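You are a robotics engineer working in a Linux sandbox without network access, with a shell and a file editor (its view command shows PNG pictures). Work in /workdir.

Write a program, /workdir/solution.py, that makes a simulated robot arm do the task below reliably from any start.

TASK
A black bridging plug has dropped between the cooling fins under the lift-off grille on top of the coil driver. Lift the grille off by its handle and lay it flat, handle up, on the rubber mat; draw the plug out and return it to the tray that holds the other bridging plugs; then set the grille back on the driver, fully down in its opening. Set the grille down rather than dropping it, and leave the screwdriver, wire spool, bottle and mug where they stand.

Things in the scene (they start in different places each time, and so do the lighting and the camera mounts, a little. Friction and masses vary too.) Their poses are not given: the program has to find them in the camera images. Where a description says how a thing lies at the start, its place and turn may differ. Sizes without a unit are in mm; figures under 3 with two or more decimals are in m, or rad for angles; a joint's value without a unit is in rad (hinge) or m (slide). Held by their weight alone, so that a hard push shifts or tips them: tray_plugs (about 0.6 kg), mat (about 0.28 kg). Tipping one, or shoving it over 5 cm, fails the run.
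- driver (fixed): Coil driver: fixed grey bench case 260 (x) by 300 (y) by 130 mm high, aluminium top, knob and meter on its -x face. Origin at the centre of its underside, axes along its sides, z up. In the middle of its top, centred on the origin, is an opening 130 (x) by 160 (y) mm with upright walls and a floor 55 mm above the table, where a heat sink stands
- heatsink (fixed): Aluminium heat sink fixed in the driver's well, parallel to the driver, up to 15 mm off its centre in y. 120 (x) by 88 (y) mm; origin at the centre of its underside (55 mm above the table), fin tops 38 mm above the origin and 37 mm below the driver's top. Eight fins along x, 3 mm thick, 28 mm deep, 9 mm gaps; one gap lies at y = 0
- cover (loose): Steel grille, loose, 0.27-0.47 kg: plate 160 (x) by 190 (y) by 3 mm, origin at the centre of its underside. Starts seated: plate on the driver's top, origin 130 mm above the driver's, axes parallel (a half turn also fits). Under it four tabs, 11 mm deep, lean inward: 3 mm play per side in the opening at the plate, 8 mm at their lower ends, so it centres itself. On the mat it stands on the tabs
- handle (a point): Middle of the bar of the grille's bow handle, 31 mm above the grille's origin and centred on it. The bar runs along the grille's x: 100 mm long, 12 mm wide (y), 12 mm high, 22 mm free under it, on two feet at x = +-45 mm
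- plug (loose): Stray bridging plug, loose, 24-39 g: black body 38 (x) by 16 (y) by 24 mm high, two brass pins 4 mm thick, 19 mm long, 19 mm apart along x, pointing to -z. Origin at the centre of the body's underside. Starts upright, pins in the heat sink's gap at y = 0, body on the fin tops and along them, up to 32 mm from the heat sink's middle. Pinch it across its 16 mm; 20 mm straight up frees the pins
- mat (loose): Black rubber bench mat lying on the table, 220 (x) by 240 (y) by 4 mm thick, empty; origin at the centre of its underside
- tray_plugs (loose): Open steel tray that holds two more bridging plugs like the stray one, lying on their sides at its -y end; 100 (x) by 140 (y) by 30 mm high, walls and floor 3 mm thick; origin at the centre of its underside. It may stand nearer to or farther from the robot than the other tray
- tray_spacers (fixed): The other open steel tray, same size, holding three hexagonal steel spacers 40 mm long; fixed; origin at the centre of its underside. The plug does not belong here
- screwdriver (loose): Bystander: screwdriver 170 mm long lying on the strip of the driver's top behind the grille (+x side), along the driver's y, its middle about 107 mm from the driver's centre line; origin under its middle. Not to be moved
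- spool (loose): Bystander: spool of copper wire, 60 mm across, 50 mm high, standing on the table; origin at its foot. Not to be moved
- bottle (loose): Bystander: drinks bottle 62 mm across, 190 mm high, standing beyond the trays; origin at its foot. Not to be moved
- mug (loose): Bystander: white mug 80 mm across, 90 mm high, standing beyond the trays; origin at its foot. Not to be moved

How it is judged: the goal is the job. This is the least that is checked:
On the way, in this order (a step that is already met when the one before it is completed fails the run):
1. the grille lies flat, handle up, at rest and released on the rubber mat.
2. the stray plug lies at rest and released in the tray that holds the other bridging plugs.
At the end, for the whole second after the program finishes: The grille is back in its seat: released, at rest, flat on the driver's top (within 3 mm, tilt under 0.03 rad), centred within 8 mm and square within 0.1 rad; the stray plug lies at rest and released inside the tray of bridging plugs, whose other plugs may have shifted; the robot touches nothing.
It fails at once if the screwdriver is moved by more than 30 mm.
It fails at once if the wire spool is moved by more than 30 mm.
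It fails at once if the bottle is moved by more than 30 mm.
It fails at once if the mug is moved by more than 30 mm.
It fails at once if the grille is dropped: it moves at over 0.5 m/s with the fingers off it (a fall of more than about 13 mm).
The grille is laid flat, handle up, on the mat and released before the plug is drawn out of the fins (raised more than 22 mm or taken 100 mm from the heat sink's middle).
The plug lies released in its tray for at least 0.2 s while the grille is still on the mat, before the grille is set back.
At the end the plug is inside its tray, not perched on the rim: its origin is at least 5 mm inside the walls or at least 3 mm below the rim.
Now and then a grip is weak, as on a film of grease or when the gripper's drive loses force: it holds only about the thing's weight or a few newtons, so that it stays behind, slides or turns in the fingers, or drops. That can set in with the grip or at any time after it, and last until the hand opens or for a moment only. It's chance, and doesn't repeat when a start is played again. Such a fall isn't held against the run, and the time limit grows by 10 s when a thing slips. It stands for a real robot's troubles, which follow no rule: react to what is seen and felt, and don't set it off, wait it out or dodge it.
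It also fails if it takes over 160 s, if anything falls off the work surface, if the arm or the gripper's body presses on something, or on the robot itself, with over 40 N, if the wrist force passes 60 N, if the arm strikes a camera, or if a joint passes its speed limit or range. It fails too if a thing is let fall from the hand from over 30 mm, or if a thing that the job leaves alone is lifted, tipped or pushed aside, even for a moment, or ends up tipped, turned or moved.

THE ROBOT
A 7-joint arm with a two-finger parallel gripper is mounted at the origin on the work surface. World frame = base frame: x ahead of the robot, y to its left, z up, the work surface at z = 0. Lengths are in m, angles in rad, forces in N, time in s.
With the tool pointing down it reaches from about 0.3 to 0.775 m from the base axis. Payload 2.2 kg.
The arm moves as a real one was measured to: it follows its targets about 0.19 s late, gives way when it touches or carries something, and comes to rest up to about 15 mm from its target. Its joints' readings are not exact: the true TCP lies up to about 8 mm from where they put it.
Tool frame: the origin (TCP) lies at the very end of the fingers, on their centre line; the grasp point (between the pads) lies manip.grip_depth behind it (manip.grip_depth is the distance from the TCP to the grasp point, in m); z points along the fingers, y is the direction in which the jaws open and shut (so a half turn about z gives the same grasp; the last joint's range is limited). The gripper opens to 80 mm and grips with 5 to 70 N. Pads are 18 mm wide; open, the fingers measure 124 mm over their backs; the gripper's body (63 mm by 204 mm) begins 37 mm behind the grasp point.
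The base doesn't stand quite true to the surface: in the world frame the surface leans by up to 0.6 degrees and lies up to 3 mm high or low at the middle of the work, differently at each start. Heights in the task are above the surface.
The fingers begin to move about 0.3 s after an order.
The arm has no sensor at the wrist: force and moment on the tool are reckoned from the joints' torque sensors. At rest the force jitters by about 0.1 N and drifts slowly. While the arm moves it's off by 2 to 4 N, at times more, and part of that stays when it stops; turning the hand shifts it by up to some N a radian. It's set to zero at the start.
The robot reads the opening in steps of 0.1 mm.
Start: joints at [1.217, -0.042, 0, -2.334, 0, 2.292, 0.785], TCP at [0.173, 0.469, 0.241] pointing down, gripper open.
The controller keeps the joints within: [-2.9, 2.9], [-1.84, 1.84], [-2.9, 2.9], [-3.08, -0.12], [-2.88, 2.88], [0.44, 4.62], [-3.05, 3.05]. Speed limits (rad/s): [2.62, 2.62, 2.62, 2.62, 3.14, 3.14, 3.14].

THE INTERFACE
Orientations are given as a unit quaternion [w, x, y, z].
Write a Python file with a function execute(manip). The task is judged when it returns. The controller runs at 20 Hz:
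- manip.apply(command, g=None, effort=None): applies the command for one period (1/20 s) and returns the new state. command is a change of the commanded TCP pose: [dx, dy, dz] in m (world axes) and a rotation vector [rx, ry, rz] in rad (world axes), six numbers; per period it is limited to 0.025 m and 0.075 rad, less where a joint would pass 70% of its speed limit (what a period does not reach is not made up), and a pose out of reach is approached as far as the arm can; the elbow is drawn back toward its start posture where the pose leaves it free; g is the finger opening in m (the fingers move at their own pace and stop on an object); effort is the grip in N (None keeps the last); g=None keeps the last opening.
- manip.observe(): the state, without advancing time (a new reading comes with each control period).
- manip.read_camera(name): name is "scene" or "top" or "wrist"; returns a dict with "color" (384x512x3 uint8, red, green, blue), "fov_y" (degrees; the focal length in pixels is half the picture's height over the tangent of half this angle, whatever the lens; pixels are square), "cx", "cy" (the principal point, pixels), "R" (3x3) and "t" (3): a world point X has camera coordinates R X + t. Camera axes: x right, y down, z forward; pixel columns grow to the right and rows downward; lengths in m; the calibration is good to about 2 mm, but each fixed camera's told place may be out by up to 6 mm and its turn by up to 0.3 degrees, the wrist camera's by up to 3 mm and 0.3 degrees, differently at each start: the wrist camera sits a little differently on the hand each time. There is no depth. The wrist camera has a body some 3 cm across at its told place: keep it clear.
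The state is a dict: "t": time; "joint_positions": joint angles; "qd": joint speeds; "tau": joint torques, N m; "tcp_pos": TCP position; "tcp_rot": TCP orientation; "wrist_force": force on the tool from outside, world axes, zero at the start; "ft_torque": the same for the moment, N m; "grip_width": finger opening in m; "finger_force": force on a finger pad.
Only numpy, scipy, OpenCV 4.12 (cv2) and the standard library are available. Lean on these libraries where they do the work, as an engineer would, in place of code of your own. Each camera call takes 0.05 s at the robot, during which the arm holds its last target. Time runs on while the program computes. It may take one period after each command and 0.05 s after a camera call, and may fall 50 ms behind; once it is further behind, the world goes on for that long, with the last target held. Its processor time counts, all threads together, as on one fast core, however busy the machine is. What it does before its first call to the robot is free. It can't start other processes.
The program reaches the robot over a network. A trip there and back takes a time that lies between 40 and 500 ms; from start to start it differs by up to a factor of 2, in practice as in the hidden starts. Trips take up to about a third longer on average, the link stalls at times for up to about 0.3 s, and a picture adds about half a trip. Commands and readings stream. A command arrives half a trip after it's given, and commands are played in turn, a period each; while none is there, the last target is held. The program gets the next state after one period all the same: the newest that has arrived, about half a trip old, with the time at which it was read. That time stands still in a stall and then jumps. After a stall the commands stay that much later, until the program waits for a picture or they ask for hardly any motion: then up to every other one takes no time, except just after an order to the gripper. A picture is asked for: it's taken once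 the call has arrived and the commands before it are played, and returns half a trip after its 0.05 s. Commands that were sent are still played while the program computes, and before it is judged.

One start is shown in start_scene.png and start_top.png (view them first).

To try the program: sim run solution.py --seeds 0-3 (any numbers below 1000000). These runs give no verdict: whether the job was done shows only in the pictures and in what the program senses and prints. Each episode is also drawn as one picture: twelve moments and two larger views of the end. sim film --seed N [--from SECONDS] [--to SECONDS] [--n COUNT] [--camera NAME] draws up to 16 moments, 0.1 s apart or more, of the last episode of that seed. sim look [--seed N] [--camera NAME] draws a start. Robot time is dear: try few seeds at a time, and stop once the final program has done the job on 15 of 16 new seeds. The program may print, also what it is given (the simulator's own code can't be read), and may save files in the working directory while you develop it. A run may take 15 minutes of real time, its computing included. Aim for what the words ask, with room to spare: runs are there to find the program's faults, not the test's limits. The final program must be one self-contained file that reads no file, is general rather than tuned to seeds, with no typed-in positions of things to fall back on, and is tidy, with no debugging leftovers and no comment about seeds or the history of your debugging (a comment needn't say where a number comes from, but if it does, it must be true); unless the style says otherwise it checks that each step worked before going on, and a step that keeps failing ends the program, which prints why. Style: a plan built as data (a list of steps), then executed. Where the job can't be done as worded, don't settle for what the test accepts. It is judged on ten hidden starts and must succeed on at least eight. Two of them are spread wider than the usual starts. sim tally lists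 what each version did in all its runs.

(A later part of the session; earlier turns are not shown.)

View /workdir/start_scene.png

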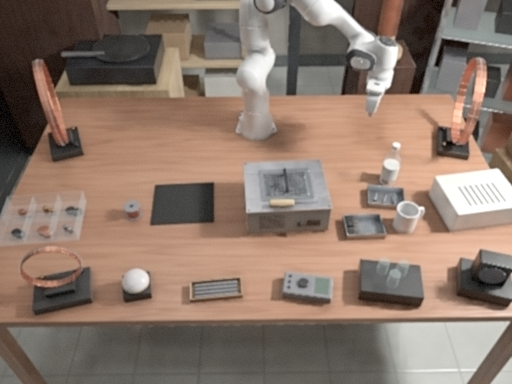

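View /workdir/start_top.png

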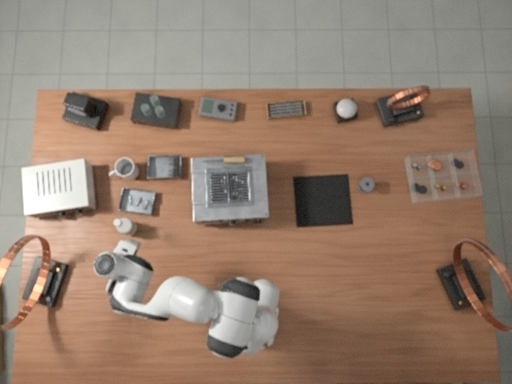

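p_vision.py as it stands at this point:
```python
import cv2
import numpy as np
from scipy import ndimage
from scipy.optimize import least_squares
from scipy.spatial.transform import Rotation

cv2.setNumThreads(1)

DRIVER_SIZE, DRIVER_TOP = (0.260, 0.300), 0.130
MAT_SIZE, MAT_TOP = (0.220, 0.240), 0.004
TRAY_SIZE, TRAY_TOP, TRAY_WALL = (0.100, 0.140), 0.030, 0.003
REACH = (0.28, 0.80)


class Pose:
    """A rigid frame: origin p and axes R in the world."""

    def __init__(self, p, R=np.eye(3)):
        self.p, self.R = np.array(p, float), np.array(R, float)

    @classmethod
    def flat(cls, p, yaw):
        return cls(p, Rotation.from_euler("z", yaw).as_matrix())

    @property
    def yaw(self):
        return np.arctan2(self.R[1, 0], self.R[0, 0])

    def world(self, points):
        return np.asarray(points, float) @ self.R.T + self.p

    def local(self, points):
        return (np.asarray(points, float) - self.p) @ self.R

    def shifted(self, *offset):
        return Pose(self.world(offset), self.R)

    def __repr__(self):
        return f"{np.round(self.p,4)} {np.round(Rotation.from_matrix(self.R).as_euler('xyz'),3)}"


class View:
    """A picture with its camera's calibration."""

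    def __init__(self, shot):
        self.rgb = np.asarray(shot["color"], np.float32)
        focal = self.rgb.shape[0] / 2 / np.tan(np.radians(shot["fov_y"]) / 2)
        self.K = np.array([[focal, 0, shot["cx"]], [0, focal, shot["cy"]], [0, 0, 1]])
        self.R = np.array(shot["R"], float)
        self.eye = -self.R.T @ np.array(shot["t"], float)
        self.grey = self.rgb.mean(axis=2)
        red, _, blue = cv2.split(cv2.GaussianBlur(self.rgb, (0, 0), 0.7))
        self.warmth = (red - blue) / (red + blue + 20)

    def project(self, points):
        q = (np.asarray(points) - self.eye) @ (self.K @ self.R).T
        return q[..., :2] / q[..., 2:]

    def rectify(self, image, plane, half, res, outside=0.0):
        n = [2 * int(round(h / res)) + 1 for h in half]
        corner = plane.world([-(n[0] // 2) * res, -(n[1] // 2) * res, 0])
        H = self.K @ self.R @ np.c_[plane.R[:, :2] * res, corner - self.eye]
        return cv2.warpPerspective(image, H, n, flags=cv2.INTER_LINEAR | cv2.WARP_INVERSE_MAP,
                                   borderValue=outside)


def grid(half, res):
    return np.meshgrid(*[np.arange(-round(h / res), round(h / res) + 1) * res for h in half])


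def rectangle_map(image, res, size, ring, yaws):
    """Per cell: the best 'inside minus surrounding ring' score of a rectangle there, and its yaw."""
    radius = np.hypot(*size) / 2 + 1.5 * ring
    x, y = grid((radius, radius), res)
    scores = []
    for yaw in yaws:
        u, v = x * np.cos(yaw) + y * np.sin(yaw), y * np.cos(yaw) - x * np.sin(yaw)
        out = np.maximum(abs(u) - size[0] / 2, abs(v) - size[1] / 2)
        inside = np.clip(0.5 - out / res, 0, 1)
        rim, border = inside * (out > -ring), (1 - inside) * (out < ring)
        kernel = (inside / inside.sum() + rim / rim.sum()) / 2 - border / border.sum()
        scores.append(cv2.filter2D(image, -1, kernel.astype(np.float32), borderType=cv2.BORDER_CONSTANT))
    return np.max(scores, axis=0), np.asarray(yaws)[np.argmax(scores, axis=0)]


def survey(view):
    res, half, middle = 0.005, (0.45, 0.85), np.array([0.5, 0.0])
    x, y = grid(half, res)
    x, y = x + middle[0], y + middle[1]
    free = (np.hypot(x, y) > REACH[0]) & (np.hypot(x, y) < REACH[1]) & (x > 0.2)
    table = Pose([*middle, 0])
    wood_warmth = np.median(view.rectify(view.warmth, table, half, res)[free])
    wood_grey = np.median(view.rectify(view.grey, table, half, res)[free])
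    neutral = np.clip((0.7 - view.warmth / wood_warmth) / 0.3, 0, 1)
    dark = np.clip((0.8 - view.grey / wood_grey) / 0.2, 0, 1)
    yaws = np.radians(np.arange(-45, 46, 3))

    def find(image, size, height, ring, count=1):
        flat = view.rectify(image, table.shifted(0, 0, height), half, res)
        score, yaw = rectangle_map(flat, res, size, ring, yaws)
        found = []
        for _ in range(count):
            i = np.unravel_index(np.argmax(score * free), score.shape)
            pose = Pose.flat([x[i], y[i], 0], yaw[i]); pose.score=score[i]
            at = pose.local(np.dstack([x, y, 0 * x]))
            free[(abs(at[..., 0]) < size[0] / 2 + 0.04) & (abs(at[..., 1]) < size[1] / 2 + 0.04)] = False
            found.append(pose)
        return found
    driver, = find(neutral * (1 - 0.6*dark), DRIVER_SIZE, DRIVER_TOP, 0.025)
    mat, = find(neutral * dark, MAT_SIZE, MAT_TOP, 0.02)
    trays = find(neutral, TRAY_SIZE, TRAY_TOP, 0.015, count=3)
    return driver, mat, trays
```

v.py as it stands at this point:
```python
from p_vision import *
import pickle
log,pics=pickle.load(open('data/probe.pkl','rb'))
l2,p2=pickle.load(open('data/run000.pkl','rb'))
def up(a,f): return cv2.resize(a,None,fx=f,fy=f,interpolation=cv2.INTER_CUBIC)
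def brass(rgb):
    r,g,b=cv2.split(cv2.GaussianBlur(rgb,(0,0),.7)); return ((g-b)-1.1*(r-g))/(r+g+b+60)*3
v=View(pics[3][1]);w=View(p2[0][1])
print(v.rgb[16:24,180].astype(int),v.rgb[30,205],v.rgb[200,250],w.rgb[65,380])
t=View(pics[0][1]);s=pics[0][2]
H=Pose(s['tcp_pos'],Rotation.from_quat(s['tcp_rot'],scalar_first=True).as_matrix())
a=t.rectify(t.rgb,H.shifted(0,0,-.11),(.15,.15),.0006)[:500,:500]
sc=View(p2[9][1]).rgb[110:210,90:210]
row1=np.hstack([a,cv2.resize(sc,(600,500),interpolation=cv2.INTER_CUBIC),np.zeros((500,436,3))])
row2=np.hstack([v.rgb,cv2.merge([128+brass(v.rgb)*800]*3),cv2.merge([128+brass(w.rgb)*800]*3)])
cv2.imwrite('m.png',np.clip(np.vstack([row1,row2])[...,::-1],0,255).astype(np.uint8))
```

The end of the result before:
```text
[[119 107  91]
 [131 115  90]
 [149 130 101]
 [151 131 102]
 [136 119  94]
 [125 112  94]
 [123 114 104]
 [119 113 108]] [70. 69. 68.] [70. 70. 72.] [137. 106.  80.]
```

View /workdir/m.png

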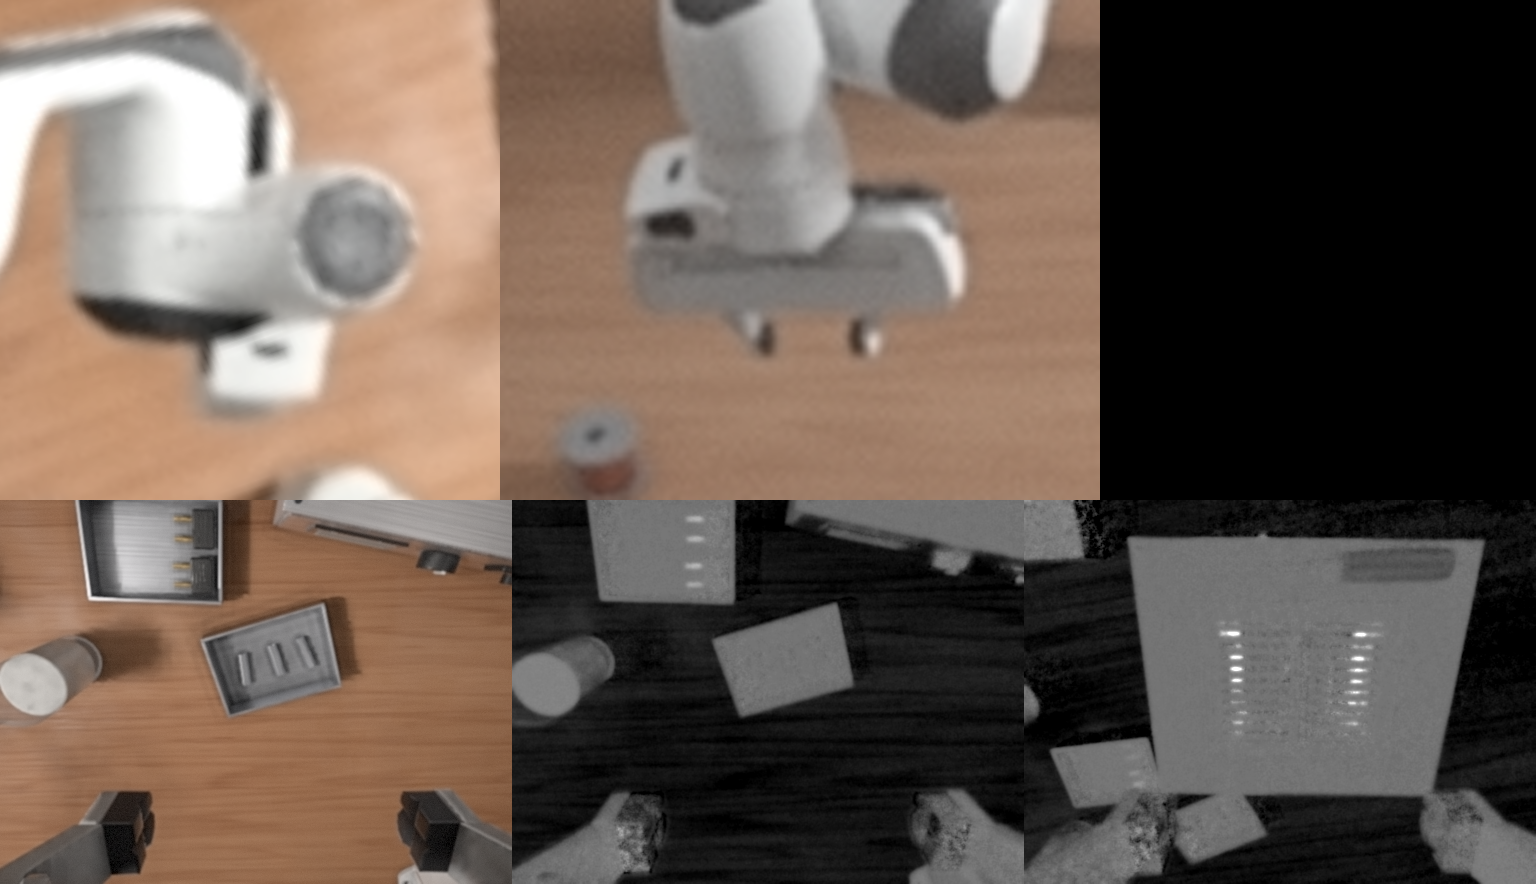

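```bash
cd /workdir; cat > solution.py <<'E'
"""Take a stray bridging plug out from under the coil driver's grille.

The top camera gives the rough layout; whatever the hand touches is measured again with the
wrist camera. The job is the list PLAN at the end of the file: each step is an action and a
check, and is tried again from what is then seen until its check holds or its tries run out.
Lengths are in m, angles in rad, forces in N.
"""
from collections import deque, namedtuple
from itertools import product

import cv2
import numpy as np
from scipy import ndimage
from scipy.optimize import least_squares
from scipy.spatial.transform import Rotation

cv2.setNumThreads(1)

# Shapes of the things, each in its own frame.
DRIVER_SIZE, DRIVER_TOP = (0.260, 0.300), 0.130
WELL_SIZE = (0.130, 0.160)
FIN_TOP, FIN_PITCH, FIN_COUNT = 0.093, 0.012, 8
GRILLE_SIZE, PLATE_TOP, TAB_DEPTH = (0.160, 0.190), 0.003, 0.011
WINDOW_SIZE, SPINE_WIDTH = (0.124, 0.154), 0.016
SLAT_COUNT, SLAT_WIDTH, SLAT_PITCH = 11, 0.0052, 0.0113
HANDLE_HEIGHT, HANDLE_WIDTH = 0.031, 0.012
PLUG_SIZE, PIN_LENGTH, PIN_SPACING = (0.038, 0.016, 0.024), 0.019, 0.019
MAT_SIZE, MAT_TOP = (0.220, 0.240), 0.004
TRAY_SIZE, TRAY_TOP, TRAY_WALL = (0.100, 0.140), 0.030, 0.003
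MUG_HEIGHT = 0.090

# The robot.
PERIOD = 0.05
LAG = 0.9                           # from giving a command to reading its result, at most
REACH = (0.28, 0.80)                # things are looked for at these distances from the base
VIEW_REACH = 0.73                   # farthest the hand goes to take a picture
HAND_HALF = (0.034, 0.102)          # the gripper's body, seen from above
CAMERA_AHEAD, CAMERA_RADIUS = 0.071, 0.020
FINGER_ROWS = 285                   # the fingers appear below this row of the wrist picture
DOWN = np.diag([1.0, -1.0, -1.0])   # tool axes of a hand pointing down

# How the job is done.
GRILLE_GRIP, PLUG_GRIP = 65.0, 35.0
HANDLE_GRASP = HANDLE_HEIGHT - 0.013    # fingertips above the grille's origin
GRILLE_CARRY = DRIVER_TOP + 0.050       # the tabs pass above the screwdriver
PLUG_CARRY = 0.200                      # the pins pass above the screwdriver
TRAVEL_HEIGHT = 0.240                   # the fingertips pass above everything
TOUCH_FORCE, BUMP_FORCE = 4.5, 22.0


class Trouble(Exception):
    """A try at a step went wrong."""


# ---------------------------------------------------------------- geometry

class Pose:
    """A rigid frame: origin p and axes R."""

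    def __init__(self, p, R=np.eye(3)):
        self.p, self.R = np.array(p, float), np.array(R, float)

    @classmethod
    def flat(cls, p, yaw):
        return cls(p, Rotation.from_euler("z", yaw).as_matrix())

    @property
    def yaw(self):
        return np.arctan2(self.R[1, 0], self.R[0, 0])

    @property
    def tilt(self):
        return np.arccos(min(1.0, abs(self.R[2, 2])))

    def world(self, points):
        return np.asarray(points, float) @ self.R.T + self.p

    def local(self, points):
        return (np.asarray(points, float) - self.p) @ self.R

    def __matmul__(self, other):
        return Pose(self.world(other.p), self.R @ other.R)

    def inverse(self):
        return Pose(-self.p @ self.R, self.R.T)

    def shifted(self, *offset):
        return Pose(self.world(offset), self.R)

    def at_height(self, z):
        return Pose([*self.p[:2], z], self.R)

    def raised(self, dz):
        return self.at_height(self.p[2] + dz)

    def moved(self, twist):
        """Displaced by a translation and a rotation vector, both in world axes."""
        return Pose(self.p + twist[:3], Rotation.from_rotvec(twist[3:]).as_matrix() @ self.R)

    def __sub__(self, other):
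        return np.r_[self.p - other.p, Rotation.from_matrix(self.R @ other.R.T).as_rotvec()]

    def __str__(self):
        return f"{np.round(self.p, 3)}, turned {self.yaw:.2f}, tilted {self.tilt:.2f}"


def hand_at(p, yaw):
    return Pose.flat(p, yaw) @ Pose([0, 0, 0], DOWN)


def hand_on(thing, height):
    """The hand coming down the thing's z axis, jaws along its y, tips at this height in it."""
    return thing @ Pose([0, 0, height], DOWN)


def nearest_half_turn(yaw, to):
    return to + (yaw - to + np.pi / 2) % np.pi - np.pi / 2


def grid(half, res):
    """x and y of the cells of a map centred on the origin; x runs along the columns."""
    return np.meshgrid(*[np.arange(-round(h / res), round(h / res) + 1) * res for h in half])


def beyond(x, y, size):
    """How far points lie outside a rectangle centred on the origin; negative inside."""
    dx, dy = abs(x) - size[0] / 2, abs(y) - size[1] / 2
    return np.hypot(np.maximum(dx, 0), np.maximum(dy, 0)) + np.minimum(np.maximum(dx, dy), 0)


def distance_to(thing, size, points):
    local = thing.local(points)
    return beyond(local[..., 0], local[..., 1], size)


def peak(score):
    return np.unravel_index(np.argmax(score), score.shape)


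# ---------------------------------------------------------------- seeing

class View:
    """A picture with its camera's calibration."""

    def __init__(self, shot):
        rgb = np.asarray(shot["color"], np.float32)
        focal = rgb.shape[0] / 2 / np.tan(np.radians(shot["fov_y"]) / 2)
        self.K = np.array([[focal, 0, shot["cx"]], [0, focal, shot["cy"]], [0, 0, 1]])
        self.R = np.array(shot["R"], float)
        self.eye = -self.R.T @ np.array(shot["t"], float)
        red, green, blue = cv2.split(cv2.GaussianBlur(rgb, (0, 0), 0.7))
        self.grey = (red + green + blue) / 3
        self.light = np.log(self.grey + 15)             # contrast that is the same in shadow
        self.steel = np.log(blue + 15)                  # likewise, with the wood made dark
        self.warmth = (red - blue) / (red + blue + 20)  # high on the wooden bench
        self.brass = (green - blue - 1.1 * abs(red - green)) / (self.grey + 20)

    def project(self, points):
        q = (np.asarray(points) - self.eye) @ (self.K @ self.R).T
        return q[..., :2] / q[..., 2:]

    def rectify(self, image, plane, half, res):
        """The image resampled on grid(half, res) in the plane's x and y."""
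        n = [2 * round(h / res) + 1 for h in half]
        corner = plane.world([-(n[0] // 2) * res, -(n[1] // 2) * res, 0])
        H = self.K @ self.R @ np.c_[plane.R[:, :2] * res, corner - self.eye]
        return cv2.warpPerspective(image, H, n, flags=cv2.INTER_LINEAR | cv2.WARP_INVERSE_MAP,
                                   borderMode=cv2.BORDER_REPLICATE)

    def not_wood(self, wood_warmth):
        return np.clip((0.7 - self.warmth / wood_warmth) / 0.3, 0, 1).astype(np.float32)


def contrast(image, inside, outside):
    """Per cell: the image's mean under one mask less its mean under another."""
    kernel = inside / inside.sum() - outside / outside.sum()
    return cv2.filter2D(image, -1, kernel.astype(np.float32), borderType=cv2.BORDER_REPLICATE)


def turned_grid(radius, res, yaw):
    x, y = grid((radius, radius), res)
    return x * np.cos(yaw) + y * np.sin(yaw), y * np.cos(yaw) - x * np.sin(yaw)


def rectangle_scores(image, res, size, ring, yaws):
    """Per cell: how well a rectangle there stands out from a ring round it, and its best yaw."""
    scores = []
    for yaw in yaws:
        out = beyond(*turned_grid(np.hypot(*size) / 2 + ring, res, yaw), size)
        inside = np.clip(0.5 - out / res, 0, 1)
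        edge = inside * (out > -ring)
        scores.append(contrast(image, inside / inside.sum() + edge / edge.sum(),
                               (1 - inside) * (out < ring)))
    return np.max(scores, axis=0), np.asarray(yaws)[np.argmax(scores, axis=0)]


def find_layout(view):
    """Rough poses of the driver, the mat and the two trays, and the warmth of the wood."""
    res, half, bench = 0.005, (0.35, REACH[1] + 0.1), Pose([REACH[1] - 0.25, 0, 0])
    x, y = grid(half, res)
    cells = bench.world(np.dstack([x, y, 0 * x]))
    distance = np.linalg.norm(cells, axis=2)
    free = (distance > REACH[0]) & (distance < REACH[1])
    wood_warmth, wood_grey = (np.median(view.rectify(image, bench, half, res)[free])
                              for image in (view.warmth, view.grey))
    neutral = view.not_wood(wood_warmth)
    dark = np.clip((0.8 - view.grey / wood_grey) / 0.2, 0, 1)

    def find(name, image, size, height, ring, turn, count):
        flat = view.rectify(image, bench.raised(height), half, res)
        score, yaw = rectangle_scores(flat, res, size, ring, np.arange(-turn, turn, 0.05))
        for _ in range(count):
            best = peak(score * free)
            if score[best] < 0.3:
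                raise Trouble(f"no {name} is to be seen")
            pose = Pose.flat(cells[best], yaw[best])
            free[distance_to(pose, size, cells) < 0.04] = False
            yield pose

    driver, = find("driver", neutral * (1 - 0.6 * dark), DRIVER_SIZE, DRIVER_TOP, 0.025, 0.8, 1)
    mat, = find("mat", neutral * dark, MAT_SIZE, MAT_TOP, 0.02, 0.8, 1)
    trays = list(find("tray", neutral, TRAY_SIZE, TRAY_TOP, 0.015, 1.6, 2))
    return driver, mat, trays, wood_warmth


def refine_rectangle(view, image, rough, size, height):
    """A closer pose for a rectangular thing that is bright in the image."""
    res, search = 0.002, 0.035
    half = [s / 2 + search + 0.02 for s in size]
    flat = view.rectify(image, rough.raised(height), half, res)
    score, yaw = rectangle_scores(flat, res, size, 0.012, np.arange(-0.12, 0.13, 0.03))
    x, y = grid(half, res)
    best = peak(score * (np.hypot(x, y) < search))
    if score[best] < 0.3:
        raise Trouble("the wrist camera does not confirm what the top camera saw")
    return rough @ Pose.flat([x[best], y[best], 0], yaw[best])


def grille_edges():
    """Points on the grille's edges, and for each the direction from steel to gap."""
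    points, normals = [], []
    slats = (np.arange(SLAT_COUNT) - SLAT_COUNT // 2) * SLAT_PITCH
    along = np.arange(0.022, WINDOW_SIZE[1] / 2 - 0.004, 0.01)
    for side in (-1, 1):
        for x, y in product(slats, np.r_[along, -along]):
            if side * x < slats[-1]:
                points.append([x + side * SLAT_WIDTH / 2, y, PLATE_TOP])
                normals.append([side, 0, 0])
        for x, dx in product(slats[:-1] + SLAT_PITCH / 2, (-0.001, 0, 0.001)):
            points.append([x + dx, side * WINDOW_SIZE[1] / 2, PLATE_TOP])
            normals.append([0, -side, 0])
    return np.array(points), np.array(normals, float)


def fit_grille(view, pose):
    """Pull the grille's pose onto the edges in the picture; also the share of edges that fit."""
    edge_points, normals = grille_edges()
    rows, columns = view.steel.shape
    share = 0.0
    for search in (0.004, 0.003, 0.002, 0.002):
        # The plate's thickness shows on edges that face the camera: they end at its underside.
        points = edge_points.copy()
        sight = pose.local(view.eye) - points
        points[np.sum(sight * normals, axis=1) > 0, 2] -= PLATE_TOP * 0.7
        u, v = view.project(pose.world(points)).T
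        seen = (u > 6) & (u < columns - 7) & (v > 6) & (v < FINGER_ROWS)
        if seen.sum() < 80:
            return pose, 0.0
        points, outward = points[seen], normals[seen]

        steps = np.linspace(-search, search, 33)
        probes = view.project(pose.world(points[:, None] + steps[:, None] * outward[:, None]))
        profile = cv2.remap(view.steel, probes.astype(np.float32), None, cv2.INTER_CUBIC)
        fall = -ndimage.gaussian_filter1d(np.exp(profile), 1.5, axis=1, order=1, mode="nearest")
        best = np.argmax(fall, axis=1)
        found = (best > 1) & (best < len(steps) - 2) & (np.ptp(profile, axis=1) > 0.15)
        if found.sum() < 40:
            return pose, 0.0
        hits = probes[np.arange(len(best)), best][found]
        along = view.project(pose.world(points + 0.001 * np.cross(outward, [0, 0, 1]))) - probes[:, 16]
        across = (along[:, ::-1] * [1, -1] / np.linalg.norm(along, axis=1, keepdims=True))[found]

        def misfit(twist):
            return np.sum((view.project(pose.moved(twist).world(points[found])) - hits) * across, axis=1)

        fit = least_squares(lambda twist: np.r_[misfit(twist), twist[:3] * 50, twist[3:] * 10],
                            np.zeros(6), loss="cauchy", f_scale=0.7, x_scale="jac", max_nfev=8)
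        good = np.zeros(len(points), bool)
        good[found] = abs(misfit(fit.x)) < 1.3
        ends = outward[:, 1] != 0
        share = min(good[~ends].mean(), 1.5 * good[ends].mean() if ends.any() else 0.0)
        pose = pose.moved(fit.x)
    return pose, share


def find_grille(view, planes, search, res):
    """The grille's pose, if its slots show within `search` of the origin of one of the planes."""
    x, y = grid([s / 2 - 0.004 for s in GRILLE_SIZE], res)
    off_slat = abs((x + SLAT_PITCH / 2) % SLAT_PITCH - SLAT_PITCH / 2) - SLAT_WIDTH / 2
    slots = np.clip(0.5 + off_slat / res, 0, 1) * (beyond(x, y, WINDOW_SIZE) < 0)
    template = np.float32(1 - np.maximum(slots, 0.5 * (abs(y) < SPINE_WIDTH / 2) * (abs(x) < 0.05)))
    half = [x.max() + search, y.max() + search]
    matches = []
    for plane in planes:
        flat = view.rectify(view.steel, plane.shifted(0, 0, PLATE_TOP), half, res)
        score = cv2.matchTemplate(flat, template, cv2.TM_CCOEFF_NORMED)
        row, column = best = peak(score)
        matches.append((score[best], plane.shifted((column - score.shape[1] // 2) * res,
                                                   (row - score.shape[0] // 2) * res, 0)))
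    matches.sort(key=lambda match: -match[0])
    for score, rough in matches[:6]:
        pose, share = fit_grille(view, rough)
        if score > 0.4 and share > 0.6:
            return pose
    return None


def planes_near(pose, turn):
    """Places for a grille that lies about as expected."""
    return [pose @ Pose.flat([0, 0, dz], yaw)
            for dz, yaw in product((-0.008, 0, 0.008, 0.016), np.arange(-turn, turn + 0.01, 0.04))]


def planes_after_fall(pose):
    """Places for a grille that fell from this pose: level or leaning, high or low."""
    leans = [(0, 0), (0, 0.3), (0, -0.3), (-0.3, 0), (0.3, 0), (0.6, 0), (0.85, 0), (-0.6, 0), (-0.85, 0)]
    heights = np.arange(TAB_DEPTH, DRIVER_TOP + 0.03, 0.017)
    return [Pose([*pose.p[:2], z], pose.R @ Rotation.from_euler("XYZ", [*lean, yaw]).as_matrix())
            for lean, z, yaw in product(leans, heights, np.arange(-0.42, 0.43, 0.07))]


def find_standing_plug(view, driver):
    """The middle of the body of a plug that stands in the fins, or None."""
    res, half = 0.0005, (WELL_SIZE[0] / 2, WELL_SIZE[1] / 2)
    fin_plane = driver.raised(FIN_TOP)
    flat = view.rectify(view.light, fin_plane, half, res)
    x, y = grid(half, res)
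    x, y = x[0], y[:, 0]

    # The fins' tops are a comb of bright lines.
    profile = flat[:, abs(x) < 0.04].mean(axis=1)
    ridges = ndimage.gaussian_filter1d(profile, 2) - ndimage.uniform_filter1d(profile, round(FIN_PITCH / res))
    comb = (np.arange(FIN_COUNT) - (FIN_COUNT - 1) / 2) * FIN_PITCH
    fins_y = comb + max(y[abs(y) < 0.021], key=lambda middle: np.interp(comb + middle, y, ridges).sum())
    fins = np.array([flat[abs(y - fin) < 0.0012].mean(axis=0) for fin in fins_y])

    # The plug hides the two beside its gap, over the length of its outline as the camera sees it.
    dip = np.median(fins, axis=0) - fins
    dip = (dip[1:] + dip[:-1]) / 2
    eye = fin_plane.local(view.eye)
    spread = eye[2] / (eye[2] - PLUG_SIZE[2])
    best_score, best_place = 0.2, None
    for middle in x[abs(x) < 0.044]:
        ends = middle + np.array([-0.5, 0.5]) * PLUG_SIZE[0]
        ends = np.r_[ends, eye[0] + (ends - eye[0]) * spread]
        out = np.maximum(ends.min() - x, x - ends.max())
        score = (dip[:, out < 0].mean(axis=1) + dip[:, (out < 0) & (out > -0.005)].mean(axis=1)) / 2 \
            - dip[:, (out > 0) & (out < 0.005)].mean(axis=1)
        gap = np.argmax(score)
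        if score[gap] > best_score:
            best_score, best_place = score[gap], (middle, fins_y[gap] + FIN_PITCH / 2)
    return None if best_place is None else fin_plane.shifted(*best_place, PLUG_SIZE[2] / 2)


def find_lying_plugs(view, ground, half):
    """Plugs on their sides on this plane, best first: the body's middle, x toward the pins."""
    res, plane = 0.0015, ground.raised(PLUG_SIZE[1] / 2)
    body_size = (PLUG_SIZE[2], PLUG_SIZE[0])
    light, brass = (view.rectify(image, plane, half, res) for image in (view.light, view.brass))
    yaws = np.arange(-np.pi, np.pi, 0.13)
    scores = []
    for yaw in yaws:
        u, v = turned_grid(0.036, res, yaw)
        out = beyond(u, v, body_size)
        beside = abs(u - (PLUG_SIZE[2] + PIN_LENGTH) / 2 - 0.001) < PIN_LENGTH / 2 - 0.003
        pins = [contrast(brass, beside & (off < 0.002), beside & (off > 0.005) & (off < 0.009))
                for off in (abs(v - PIN_SPACING / 2), abs(v + PIN_SPACING / 2))]
        body = contrast(light, (out > 0.002) & (out < 0.008), out < -0.001)
        scores.append(np.sqrt(np.clip(body / 0.15, 0, None) * np.clip(np.minimum(*pins) / 0.012, 0, None)))
    score, yaw = np.max(scores, axis=0), yaws[np.argmax(scores, axis=0)]
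    x, y = grid(half, res)
    plugs = []
    while score.max() > 1.3 and len(plugs) < 6:
        best = peak(score)
        plugs.append(plane @ Pose.flat([x[best], y[best], 0], yaw[best]))
        plugs[-1].score = score[best]
        score[np.hypot(x - x[best], y - y[best]) < 0.03] = 0
    return plugs


def tray_floor(view, tray):
    """The inside of the tray as a picture of 1 mm cells, for comparing before with after."""
    half = [s / 2 - 2 * TRAY_WALL for s in TRAY_SIZE]
    flat = view.rectify(view.light, tray.raised(TRAY_TOP / 2), half, 0.001)
    return flat - np.median(flat)


class Clutter:
    """Distance from the things at least as tall as the mug that stand round a tray."""
    RES, HALF = 0.004, (0.26, 0.26)

    def __init__(self, view, wood_warmth, tray, low_things):
        # An upright thing covers its own footprint in the planes of both its foot and its top.
        neutral = view.not_wood(wood_warmth)
        tall = np.minimum(*[view.rectify(neutral, tray.raised(z), self.HALF, self.RES)
                            for z in (0.005, MUG_HEIGHT - 0.005)]) > 0.4
        x, y = grid(self.HALF, self.RES)
        cells = tray.world(np.dstack([x, y, 0 * x]))
        for thing, size in low_things:
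            tall &= distance_to(thing, size, cells) > 0.008
        tall = ndimage.binary_opening(tall, iterations=2)
        self.map = ndimage.distance_transform_edt(~tall, self.RES) if tall.any() else np.ones(tall.shape)

    def distance(self, points_in_tray):
        cells = (points_in_tray[:, :2] + self.HALF) / self.RES
        return ndimage.map_coordinates(self.map, cells.T[::-1], order=1, mode="nearest")


# ---------------------------------------------------------------- moving

class Arm:
    """Moves the hand along smooth paths and trims away the error that friction and load leave."""

    def __init__(self, manip):
        self.manip = manip
        self.state = manip.observe()
        self.goal = self.pose
        self.bias = np.zeros(6)         # the commanded pose less the goal
        self.steps = deque([np.zeros(6)], maxlen=round(LAG / PERIOD))
        self.trims = deque([np.zeros(6)], maxlen=round(LAG / PERIOD))
        self.forces = deque([np.zeros(3)], maxlen=12)
        self.held = None                # width of the thing in the fingers

    @property
    def pose(self):
        return Pose(self.state["tcp_pos"],
                    Rotation.from_quat(self.state["tcp_rot"], scalar_first=True).as_matrix())

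    def force(self, samples=3):
        return np.mean(list(self.forces)[-samples:], axis=0)

    def trim(self):
        """A correction for the part of the error that is not just commands on their way."""
        pending = sum(self.steps)
        length = np.linalg.norm(pending[:3])
        if length > 0.045 or np.linalg.norm(pending[3:]) > 0.03:
            return np.zeros(6)
        error = (self.goal - self.pose) - sum(self.trims)
        if length > 0.0005:
            error[:3] -= pending[:3] * (pending[:3] @ error[:3]) / length ** 2
        error[3:] -= pending[3:]
        trim = np.clip(error, -0.02, 0.02) * [0.2, 0.2, 0.2, 0.1, 0.1, 0.1]
        limit = np.repeat([0.025, 0.06], 3)
        return np.clip(self.bias + trim, -limit, limit) - self.bias

    def tick(self, goal=None, trim=True, **grip):
        """One control period toward the next goal."""
        goal = self.goal if goal is None else goal
        step = goal - self.goal
        self.goal = goal
        self.steps.append(step)
        correction = self.trim() if trim else np.zeros(6)
        self.trims.append(correction)
        if np.linalg.norm(step[:3]) > 0.008:    # friction starts afresh after a fast move
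            correction = correction - 0.05 * self.bias
        self.bias += correction
        self.state = self.manip.apply(step + correction, **grip)
        self.forces.append(np.array(self.state["wrist_force"]))
        if self.held and self.state["grip_width"] < 0.4 * self.held:
            self.held = None
            raise Trouble("it slipped out of the fingers")

    def wait(self, seconds, trim=True, **grip):
        for _ in range(round(seconds / PERIOD)):
            self.tick(trim=trim, **grip)

    def move(self, *waypoints, speed=0.4, blend=0.3, guard=True, **grip):
        """Go through the waypoints in straight legs, each begun as the one before fades out."""
        start, before, begin, legs = self.goal, np.zeros(6), 0.0, []
        for waypoint in waypoints:
            leg = (waypoint - start) - before
            length, turn = np.linalg.norm(leg[:3]), np.linalg.norm(leg[3:])
            seconds = max(0.2, 1.5 * length / speed, np.sqrt(6 * length), 1.3 * turn, np.sqrt(2 * turn))
            if legs:
                begin -= blend * min(seconds, legs[-1][1])
            legs.append((begin, seconds, leg))
            before, begin = before + leg, begin + seconds
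        for t in np.arange(1, np.ceil(begin / PERIOD) + 1) * PERIOD:
            done = [(np.clip((t - t0) / seconds, 0, 1), leg) for t0, seconds, leg in legs]
            self.tick(start.moved(sum(u * u * (3 - 2 * u) * leg for u, leg in done)), **grip)
            if guard and np.linalg.norm(self.force()) > BUMP_FORCE:
                self.give_way()
                raise Trouble("the hand ran into something")

    def give_way(self):
        """Take the load off by bringing the goal back to where the hand is."""
        self.move(self.pose.moved(np.r_[0.005 * self.force() / BUMP_FORCE, 0, 0, 0]), guard=False)

    def settle(self, tolerance, patience):
        """Wait until the hand rests this close to its goal, but only for so long."""
        for _ in range(round((LAG + patience) / PERIOD)):
            self.tick()
            error = self.goal - self.pose
            if (np.linalg.norm(error[:3]) < tolerance and np.linalg.norm(error[3:]) < 0.025
                    and np.linalg.norm(sum(self.steps)[:3]) < 0.01):
                return

    def reach(self, grasp, opening):
        """Bring the open fingers round a thing, the last stretch slowly along the tool's axis."""
        self.move(grasp.shifted(0, 0, -0.035), speed=0.2, g=opening)
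        self.settle(0.004, 1.5)
        self.move(grasp, speed=0.04)
        self.settle(0.0025, 1.0)
        if np.linalg.norm((self.goal - self.pose)[:3]) > 0.008:
            raise Trouble("the fingers did not get down round it")

    def close(self, width, effort):
        """Close the fingers and make sure that they hold something this wide."""
        self.wait(0.5, trim=False, g=0.0, effort=effort)
        for _ in range(round(2 * LAG / PERIOD)):
            self.tick(trim=False)
            if self.state["finger_force"] > 0.8 * effort:
                break
        self.wait(0.15, trim=False)
        if abs(self.state["grip_width"] - width) > 0.004:
            raise Trouble(f"the fingers closed to {1000 * self.state['grip_width']:.1f} mm")
        if self.state["finger_force"] < 0.5 * effort:
            raise Trouble("the grip is weak")
        self.held = width

    def open(self, opening):
        self.held = None
        self.wait(0.5, trim=False, g=opening, effort=GRILLE_GRIP)
        for _ in range(round(2 * LAG / PERIOD)):
            if self.state["grip_width"] > opening - 0.008:
                break
            self.tick(trim=False)

    def touch_down(self, lowest):
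        """Sink until the held thing is felt to stand, then stop pressing; where that was."""
        free = self.force(12)[2]
        while self.force()[2] < free + TOUCH_FORCE:
            if self.goal.p[2] < lowest - 0.025:
                raise Trouble("nothing is under it where it should stand")
            self.tick(self.goal.raised(-0.014 * PERIOD))
        self.wait(0.3, trim=False)
        contact = self.pose
        eased = self.goal.at_height(contact.p[2] - 0.003)
        for goal in [self.goal.moved((eased - self.goal) * u) for u in np.linspace(0.2, 1, 5)]:
            self.tick(goal, trim=False)
        return contact

    def look(self, camera="wrist"):
        self.wait(0.35)
        shot = self.manip.read_camera(camera)
        self.state = self.manip.observe()
        return View(shot)


# ---------------------------------------------------------------- the job

class Job:
    """What is known about the bench, and the actions and checks that the plan is made of."""

    def __init__(self, manip):
        self.arm = Arm(manip)
        self.driver = self.mat = self.tray = self.seat = None
        self.trays, self.tray_plugs = [], []
        self.rough_tray = self.wood_warmth = self.clutter = self.floor_before = None
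        self.grille = None              # where the grille was last known to be
        self.grille_seen = False        # whether that is from a picture since it was touched
        self.grille_in_hand = None
        self.plug_last_held = None

    # -- looking round

    def view_from(self, hand, opening=0.08):
        """Take the empty hand over everything to this pose and take a picture."""
        p = hand.p.copy()
        p[:2] *= min(1.0, VIEW_REACH / np.hypot(*p[:2]))
        hand, now = Pose(p, hand.R), self.arm.goal
        path = [hand]
        if np.hypot(*(hand - now)[:2]) > 0.06 or abs((hand - now)[5]) > 0.4:
            path = ([now.at_height(TRAVEL_HEIGHT)] * int(now.p[2] < TRAVEL_HEIGHT - 0.01)
                    + [hand.at_height(TRAVEL_HEIGHT)] * int(p[2] < TRAVEL_HEIGHT - 0.01) + path)
        self.arm.move(*path, g=opening)
        return self.arm.look()

    def view_of(self, thing, height):
        return self.view_from(hand_at(thing.p + [0.02, 0, height], 0.0))

    def survey(self):
        view = self.arm.look("top")
        self.driver, self.mat, self.trays, self.wood_warmth = find_layout(view)

        def darkest_patch(tray):
            floor = view.rectify(view.light, tray.raised(TRAY_TOP / 2), (0.04, 0.062), 0.002)
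            return cv2.blur(floor, (35, 9)).min() - np.median(floor)

        self.trays.sort(key=darkest_patch)

    def find_tray(self):
        """Of the two trays, take the one in which brass pins on black bodies are seen."""
        for rough in self.trays:
            view = self.view_of(rough, 0.26)
            tray = refine_rectangle(view, view.not_wood(self.wood_warmth), rough,
                                    np.add(TRAY_SIZE, 0.005), TRAY_TOP / 2)
            plugs = [plug for plug in find_lying_plugs(view, tray.raised(TRAY_WALL), (0.07, 0.09))
                     if distance_to(tray, TRAY_SIZE, plug.p) < 0]
            if plugs:
                self.tray, self.rough_tray, self.tray_plugs = tray, rough, plugs
                self.floor_before = tray_floor(view, tray)
                return
        raise Trouble("neither tray shows bridging plugs")

    def find_mat(self):
        """Measure the mat and, with the arm out of the way, what stands round the tray."""
        view = self.view_of(self.mat, 0.27)
        rubber = np.median(view.rectify(view.light, self.mat, (0.07, 0.07), 0.004))
        dark = np.clip((rubber + 0.7 - view.light) / 0.3, 0, 1)
        self.mat = refine_rectangle(view, view.not_wood(self.wood_warmth) * dark, self.mat, MAT_SIZE, MAT_TOP)
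        known = [(tray, TRAY_SIZE) for tray in self.trays] + [(self.driver, DRIVER_SIZE)]
        self.clutter = Clutter(self.arm.look("top"), self.wood_warmth, self.rough_tray, known)

    def find_seat(self):
        """The grille starts in its seat, and so shows where the driver stands."""
        rough = self.driver.raised(DRIVER_TOP)
        view = self.view_from(hand_on(rough.shifted(0.015, 0, 0), 0.14))
        grille = find_grille(view, planes_near(rough, 0.12), 0.045, 0.0015)
        if grille is None or grille.tilt > 0.08:
            raise Trouble("the grille is not to be seen on the driver")
        self.seat = self.grille = grille
        self.grille_seen = True
        self.driver = Pose.flat(grille.p - [0, 0, DRIVER_TOP], grille.yaw)
        self.mat, self.tray = (thing.at_height(self.driver.p[2]) for thing in (self.mat, self.tray))
        print(f"driver at {self.driver}\nmat at {self.mat}\ntray at {self.tray}")

    # -- the grille

    def inspect_grille(self, expected):
        """The grille as seen from straight over where it is expected, or None."""
        view = self.view_from(hand_on(expected.shifted(0.01, 0, 0), 0.13), 0.06)
        return find_grille(view, planes_near(expected, 0.12), 0.035, 0.0015)

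    def locate_grille(self):
        if self.grille_seen:
            return
        grille = self.inspect_grille(self.grille) if self.grille_in_hand is None else None
        for aside in (0.0, -0.1, 0.1):
            if grille is not None:
                break
            below = Pose.flat([*self.grille.p[:2], 0], self.grille.yaw).shifted(0, aside, 0)
            view = self.view_from(hand_on(below.shifted(0.02, 0, 0), 0.33))
            rough = find_grille(view, planes_after_fall(below), 0.09, 0.0022)
            grille = None if rough is None else self.inspect_grille(rough)
        self.grille_in_hand = None
        if grille is None:
            raise Trouble("the grille is not to be found handle up")
        self.grille, self.grille_seen = grille, True
        print(f"grille at {grille}")

    def lift_grille(self):
        """Grip the handle and raise the grille level above the driver's top."""
        self.locate_grille()
        grasp = hand_on(self.grille, HANDLE_GRASP)
        if np.hypot(*(grasp - self.arm.goal)[:2]) > 0.06 + 0.13 * np.sin(self.grille.tilt):
            self.grille_seen = False
            self.locate_grille()
            grasp = hand_on(self.grille, HANDLE_GRASP)
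        self.grille_seen = False
        self.arm.reach(grasp, 0.04)
        self.arm.close(HANDLE_WIDTH, GRILLE_GRIP)
        held = self.arm.pose.inverse() @ self.grille
        self.grille_in_hand = Pose([held.p[0], 0, held.p[2]], DOWN)
        carry = self.driver.p[2] + GRILLE_CARRY + HANDLE_GRASP + 0.095 * np.sin(self.grille.tilt)
        self.arm.move(self.arm.goal.raised(0.02), self.arm.goal.at_height(carry), speed=0.15, blend=0.5)

    def hand_for(self, grille):
        return grille @ self.grille_in_hand.inverse()

    def measure_grille_in_hand(self):
        """See how the grille hangs, since it may have slid or turned in the fingers."""
        self.arm.wait(0.25)
        view = self.arm.look()
        hand = self.arm.pose
        handle = Pose([0, 0, HANDLE_HEIGHT])
        for turn, slide in product((0, 0.07, -0.07, 0.15, -0.15, 0.25, -0.25), (0, 0.006, 0.012)):
            slip = handle @ Pose([0, 0, -slide], Rotation.from_euler("y", turn).as_matrix()) @ handle.inverse()
            grille, share = fit_grille(view, hand @ self.grille_in_hand @ slip)
            if share > 0.6:
                self.grille_in_hand = hand.inverse() @ grille
                return
        print("the grille's pose in the hand cannot be seen: going by the grasp")

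    def carry_grille(self, target, play):
        """Set the held grille down at the target, to within `play` of its height, and let go."""
        arm = self.arm
        above = target.at_height(self.driver.p[2] + GRILLE_CARRY)
        path = [self.hand_for(above)]
        # Keep to the driver's near half while over it, away from the screwdriver.
        here, there = (self.driver.local(p) for p in (arm.goal.p, above.p))
        if max(here[0], there[0]) > 0.02 and abs(here[1] - there[1]) > 0.25:
            side = np.sign(here[1] + there[1]) * 0.2
            turning = Pose(self.driver.world([0, side, GRILLE_CARRY]), self.driver.R)
            path.insert(0, self.hand_for(turning))
        arm.move(*path, speed=0.35, blend=0.6)
        for _ in range(3):
            self.measure_grille_in_hand()
            stand = self.hand_for(target)
            arm.move(stand.at_height(arm.goal.p[2]), stand.raised(0.028), speed=0.2)
            arm.settle(0.003, 2.0)
            contact = arm.touch_down(stand.p[2] - play)
            if contact.p[2] < stand.p[2] + play:
                self.grille, self.grille_in_hand = target, None
                arm.open(0.05)
                return
            print(f"the grille came to stand {1000 * (contact.p[2] - stand.p[2]):.0f} mm high")
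            arm.move(stand.raised(0.045), speed=0.1)
        raise Trouble("the grille does not go down to its place")

    def move_grille(self, target, play):
        if not self.arm.held:
            self.lift_grille()
        self.carry_grille(target, play)

    def lay_grille_on_mat(self):
        """Lay it along the mat's sides, and a little off centre away from the driver."""
        away = self.mat.p - self.driver.p
        place = self.mat.p + 0.006 * away / np.linalg.norm(away) + [0, 0, MAT_TOP + TAB_DEPTH]
        self.move_grille(Pose.flat(place, self.mat.yaw), 0.012)

    def seat_grille(self):
        self.move_grille(self.seat, 0.005)

    def grille_is_on_mat(self):
        self.locate_grille()
        corners = self.grille.world(np.array([[*c, 0] for c in product((-0.5, 0.5), repeat=2)]) * [*GRILLE_SIZE, 0])
        return (self.grille.tilt < 0.07 and self.grille.p[2] < self.mat.p[2] + 0.035
                and distance_to(self.mat, MAT_SIZE, corners).max() < 0.0)

    def grille_is_seated(self):
        self.locate_grille()
        off = self.grille - self.seat
        return (np.hypot(*off[:2]) < 0.007 and off[2] < 0.004
                and np.hypot(*off[3:5]) < 0.04 and abs(off[5]) < 0.07)

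    # -- the plug

    def clearance(self, hand):
        """Room between the gripper's body or its camera and the driver or the tall things."""
        x, y = grid(HAND_HALF, 0.017)
        body = hand.world(np.c_[x.ravel(), y.ravel(), 0 * x.ravel()])
        points = np.vstack([body, hand.world([CAMERA_AHEAD, 0, 0])])
        room = np.minimum(distance_to(self.driver, DRIVER_SIZE, points),
                          self.clutter.distance(self.tray.local(points)))
        room[-1] -= CAMERA_RADIUS
        return room.min()

    def place_in_tray(self):
        """The hand over the tray's empty end, turned so as to have room on all sides."""
        end = -np.sign(self.tray.local(self.tray_plugs[0].p)[1])
        bearing = np.arctan2(self.tray.p[1], self.tray.p[0])

        def merit(option):
            x, y, yaw = option
            room = self.clearance(hand_at(self.tray.world([x, y, 0]), yaw))
            return min(room, 0.04) - 0.3 * np.hypot(x, y - end * 0.018) - 0.003 * abs(yaw)

        x, y, yaw = max(product((-0.01, 0, 0.01), end * np.array([0.002, 0.01, 0.018, 0.026]),
                                bearing + np.arange(-1.8, 2.0, 0.12)), key=merit)
        hand = hand_at(self.tray.world([x, y, TRAY_WALL]), yaw)
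        print(f"{1000 * self.clearance(hand):.0f} mm of room for the hand at the tray")
        if self.clearance(hand) < 0.004:
            raise Trouble("there is no room for the hand at the tray")
        return hand

    def grasp_of_lying_plug(self, plug):
        """The hand across the plug's length, with the half turn that leaves it more room."""
        bearing = np.arctan2(plug.p[1], plug.p[0])
        yaw = nearest_half_turn(plug.yaw, bearing)
        hands = [hand_at(plug.p - [0, 0, 0.004], y) for y in (yaw, yaw + np.pi) if y < bearing + 2.2]
        if plug.p[2] > self.driver.p[2] + FIN_TOP:
            return hands[0]
        hand = max(hands, key=self.clearance)
        if self.clearance(hand) < 0.002:
            raise Trouble("the plug lies where the hand has no room")
        return hand

    def fallen_plug_in(self, view, around, half):
        """The clearest lying plug outside the tray: on the fins, the driver's top or the bench."""
        def height_under(point):
            if distance_to(self.driver, WELL_SIZE, point) < 0:
                return FIN_TOP
            return DRIVER_TOP if distance_to(self.driver, DRIVER_SIZE, point) < 0 else 0.0

        plugs = []
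        for z in (FIN_TOP, DRIVER_TOP, 0.0):
            plane = Pose([*around.p[:2], self.driver.p[2] + z])
            for plug in find_lying_plugs(view, plane, half):
                u, v = view.project(plug.p)
                if (height_under(plug.p) == z and 10 < u < 500 and 10 < v < FINGER_ROWS
                        and distance_to(self.tray, TRAY_SIZE, plug.p) > 0.01):
                    plugs.append(plug)
        return max(plugs, key=lambda plug: plug.score, default=None)

    def locate_plug(self):
        """A grasp on the plug, the width it should have, and how far it reaches below the tips."""
        if self.plug_last_held is not None:
            for aside in (0.0, 0.12):
                below = Pose([*self.plug_last_held.p[:2], 0]).shifted(0, aside, 0)
                rough = self.fallen_plug_in(self.view_of(below, 0.3), below, (0.16, 0.2))
                if rough is not None:
                    view = self.view_from(hand_at(rough.p + [-0.02, 0, 0.2 - 0.4 * rough.p[2]], 0.0))
                    plug = self.fallen_plug_in(view, rough, (0.05, 0.05))
                    if plug is not None:
                        print(f"plug lying at {plug}")
                        return self.grasp_of_lying_plug(plug), PLUG_SIZE[0], 0.004
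                if distance_to(self.driver, WELL_SIZE, below.p) < 0:
                    break
        view = self.view_from(hand_on(self.driver.shifted(-0.02, 0, 0), TRAVEL_HEIGHT + 0.01), 0.06)
        plug = find_standing_plug(view, self.driver)
        if plug is None:
            raise Trouble("the plug is not to be found")
        print(f"plug standing at {plug}")
        return hand_on(plug, -0.004), PLUG_SIZE[1], PLUG_SIZE[2] / 2 - 0.004 + PIN_LENGTH

    def return_plug(self):
        arm = self.arm
        place = self.place_in_tray()
        grasp, width, hang = self.locate_plug()
        arm.move(grasp.at_height(arm.goal.p[2]), speed=0.2, g=width + 0.022)
        arm.reach(grasp, width + 0.022)
        self.plug_last_held = grasp
        arm.close(width, PLUG_GRIP)
        hang += arm.pose.p[2] - grasp.p[2]
        carry = self.driver.p[2] + PLUG_CARRY
        arm.move(arm.goal.raised(0.025), arm.goal.at_height(carry), speed=0.15, blend=0.5)
        arm.move(place.at_height(carry))
        arm.settle(0.008, 1.0)
        arm.move(place.raised(hang + 0.022), speed=0.2)
        arm.settle(0.004, 1.0)
        arm.touch_down(place.p[2] + hang - 0.012)
        self.plug_last_held = arm.pose
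        arm.open(width + 0.016)
        arm.move(arm.goal.raised(0.03), arm.goal.at_height(TRAVEL_HEIGHT), speed=0.25, blend=0.5)

    def plug_is_in_tray(self):
        """Something black and plug-sized lies inside the tray that did not lie there before."""
        if self.plug_last_held is None or distance_to(self.tray, TRAY_SIZE, self.plug_last_held.p) > 0.08:
            return False
        view = self.view_of(self.rough_tray, 0.26)
        tray = refine_rectangle(view, view.not_wood(self.wood_warmth), self.rough_tray,
                                np.add(TRAY_SIZE, 0.005), TRAY_TOP / 2)
        darkened = ndimage.binary_opening(self.floor_before - tray_floor(view, tray) > 0.3, np.ones((8, 8)))
        plugs = [plug for plug in find_lying_plugs(view, tray.raised(TRAY_WALL), (0.07, 0.09))
                 if distance_to(tray, TRAY_SIZE, plug.p) < -0.008]
        return darkened.sum() > 250 or len(plugs) > 2

    # -- after trouble, and at the end

    def let_go(self):
        """Free the empty fingers and back off along the tool's axis; a held thing stays held."""
        arm = self.arm
        if self.grille_in_hand is not None:
            self.grille = arm.pose @ self.grille_in_hand
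        elif self.plug_last_held is not None and not self.grille_seen_since_plug():
            self.plug_last_held = arm.pose
        if not arm.held:
            arm.move(arm.pose, guard=False)
            arm.open(max(0.036, min(arm.state["grip_width"] + 0.01, 0.08)))
            arm.move(arm.goal.shifted(0, 0, -0.04), speed=0.15, guard=False)

    def grille_seen_since_plug(self):
        return False

    def withdraw(self):
        self.arm.move(self.arm.goal.at_height(max(self.arm.goal.p[2], TRAVEL_HEIGHT)))
        self.arm.wait(0.3)


Step = namedtuple("Step", "name action check tries", defaults=(None, 2))

PLAN = [
    Step("survey the bench", Job.survey),
    Step("find the tray of bridging plugs", Job.find_tray),
    Step("measure the mat", Job.find_mat),
    Step("measure the grille's seat", Job.find_seat),
    Step("lay the grille on the mat", Job.lay_grille_on_mat, Job.grille_is_on_mat, 4),
    Step("return the plug to its tray", Job.return_plug, Job.plug_is_in_tray, 4),
    Step("set the grille back in its seat", Job.seat_grille, Job.grille_is_seated, 4),
    Step("withdraw", Job.withdraw),
]


def perform(job, step):
    """Try a step until it has worked; whether it did."""
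    for _ in range(step.tries):
        try:
            step.action(job)
            why = "its check does not hold"
        except Trouble as trouble:
            why = str(trouble)
            print(f"{job.arm.state['t']:5.1f} s  {step.name}: {why}")
            if step.check is None:
                continue
            job.let_go()
            if job.arm.held:
                continue
        try:
            if step.check is None or step.check(job):
                print(f"{job.arm.state['t']:5.1f} s  done: {step.name}")
                return True
        except Trouble as trouble:
            why = str(trouble)
        print(f"{job.arm.state['t']:5.1f} s  not done: {step.name}: {why}")
    return False


def execute(manip):
    job = Job(manip)
    for step in PLAN:
        if not perform(job, step):
            print(f"giving up: cannot {step.name}")
            return
E
cat > t2.py <<'E'
from solution import *
import pickle,time
np.set_printoptions(precision=4,suppress=True,linewidth=170)
l1,p1=pickle.load(open('data/probe.pkl','rb'))
l2,p2=pickle.load(open('data/run000.pkl','rb'))
d,m,tr,ww=find_layout(View(p1[0][1]));print(d,m,*tr,ww,sep='\n')
def show(P): return None if P is None else (P.p,Rotation.from_matrix(P.R).as_euler('xyz'))
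def hand(s): return Pose(s['tcp_pos'],Rotation.from_quat(s['tcp_rot'],scalar_first=True).as_matrix())
for i in (0,1,2,3):
    v=View(p2[i][1]);t=time.time();g=find_grille(v,planes_near(d.raised(.13),.12),.045,.0015);print(i,show(g),time.time()-t,g and fit_grille(v,g)[1])
    if i==2:g2=g
v=View(p2[4][1]);g,s=fit_grille(v,g2);print(show(g),s);ih=hand(p2[4][2]).inverse()@g;print(show(ih))
v=View(p2[5][1]);g,s=fit_grille(v,hand(p2[5][2])@ih);print(show(hand(p2[5][2]).inverse()@g),s)
v=View(p2[6][1]);g=find_grille(v,planes_near(Pose([.64,-.33,.018]),.12),.035,.0015);print(show(g),fit_grille(v,g)[1])
v=View(p2[7][1]);t=time.time();g=find_grille(v,planes_after_fall(Pose.flat([.6,-.3,0],.2)),.09,.0022);print(show(g),time.time()-t,fit_grille(v,g)[1])
D=Pose.flat(g2.p-[0,0,.13],g2.yaw)
for i in(10,11): print(show(find_standing_plug(View(p2[i][1]),D)))
v=View(p1[3][1])
for t_ in tr:
    t=time.time();T=refine_rectangle(v,v.not_wood(ww),t_,np.add(TRAY_SIZE,.005),.015);print(T,[(str(p),p.score) for p in find_lying_plugs(v,T.raised(.003),(.07,.09))],time.time()-t)
E
python3 t2.py
```

```text
[0.615 0.14  0.   ], turned -0.20, tilted 0.00
[ 0.625 -0.325  0.   ], turned 0.00, tilted 0.00
[0.5  0.43 0.  ], turned -0.05, tilted 0.00
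[0.38  0.305 0.   ], turned 0.25, tilted 0.00
0.2383113
0 (array([0.6234, 0.1296, 0.1384]), array([ 0.0021, -0.0279, -0.1731])) 0.06667256355285645 0.9333333333333333
1 (array([0.6233, 0.1308, 0.1382]), array([ 0.0008, -0.0168, -0.1704])) 0.06433582305908203 0.9772727272727273
2 (array([0.6216, 0.132 , 0.1387]), array([ 0.0085, -0.0221, -0.1709])) 0.06370663642883301 0.9125
3 None 0.18501996994018555 None
(array([0.6203, 0.1343, 0.1389]), array([-0.0155, -0.018 , -0.1641])) 0.5343511450381679
(array([0.003 , 0.0007, 0.0159]), array([ 3.1221,  0.0155, -0.0067]))
(array([ 0.003 , -0.0003,  0.016 ]), array([ 3.1234,  0.0147, -0.0077])) 0.4961832061068702
(array([ 0.6414, -0.3321,  0.0205]), array([-0.0122, -0.0072,  0.0044])) 0.9916666666666667
(array([ 0.6414, -0.3357,  0.0176]), array([-0.019 , -0.0079,  0.0002])) 0.6941542625427246 0.9916666666666667
(array([0.6423, 0.1406, 0.1137]), array([ 0.    ,  0.    , -0.1709]))
(array([0.6405, 0.142 , 0.1137]), array([ 0.    ,  0.    , -0.1709]))
[0.5  0.44 0.  ], turned -0.02, tilted 0.00 [('[0.526 0.382 0.011], turned 1.65, tilted 0.00', np.float32(3.6265686)), ('[0.477 0.383 0.011], turned 1.52, tilted 0.00', np.float32(2.9735858)), ('[0.475 0.492 0.011], turned 2.30, tilted 0.00', np.float32(1.7193578)), ('[0.557 0.491 0.011], turned 0.22, tilted 0.00', np.float32(1.5050298))] 0.168684720993042
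[0.378 0.305 0.   ], turned 0.31, tilted 0.00 [('[0.331 0.352 0.011], turned -2.87, tilted 0.00', np.float32(1.4878113))] 0.1666405200958252
```

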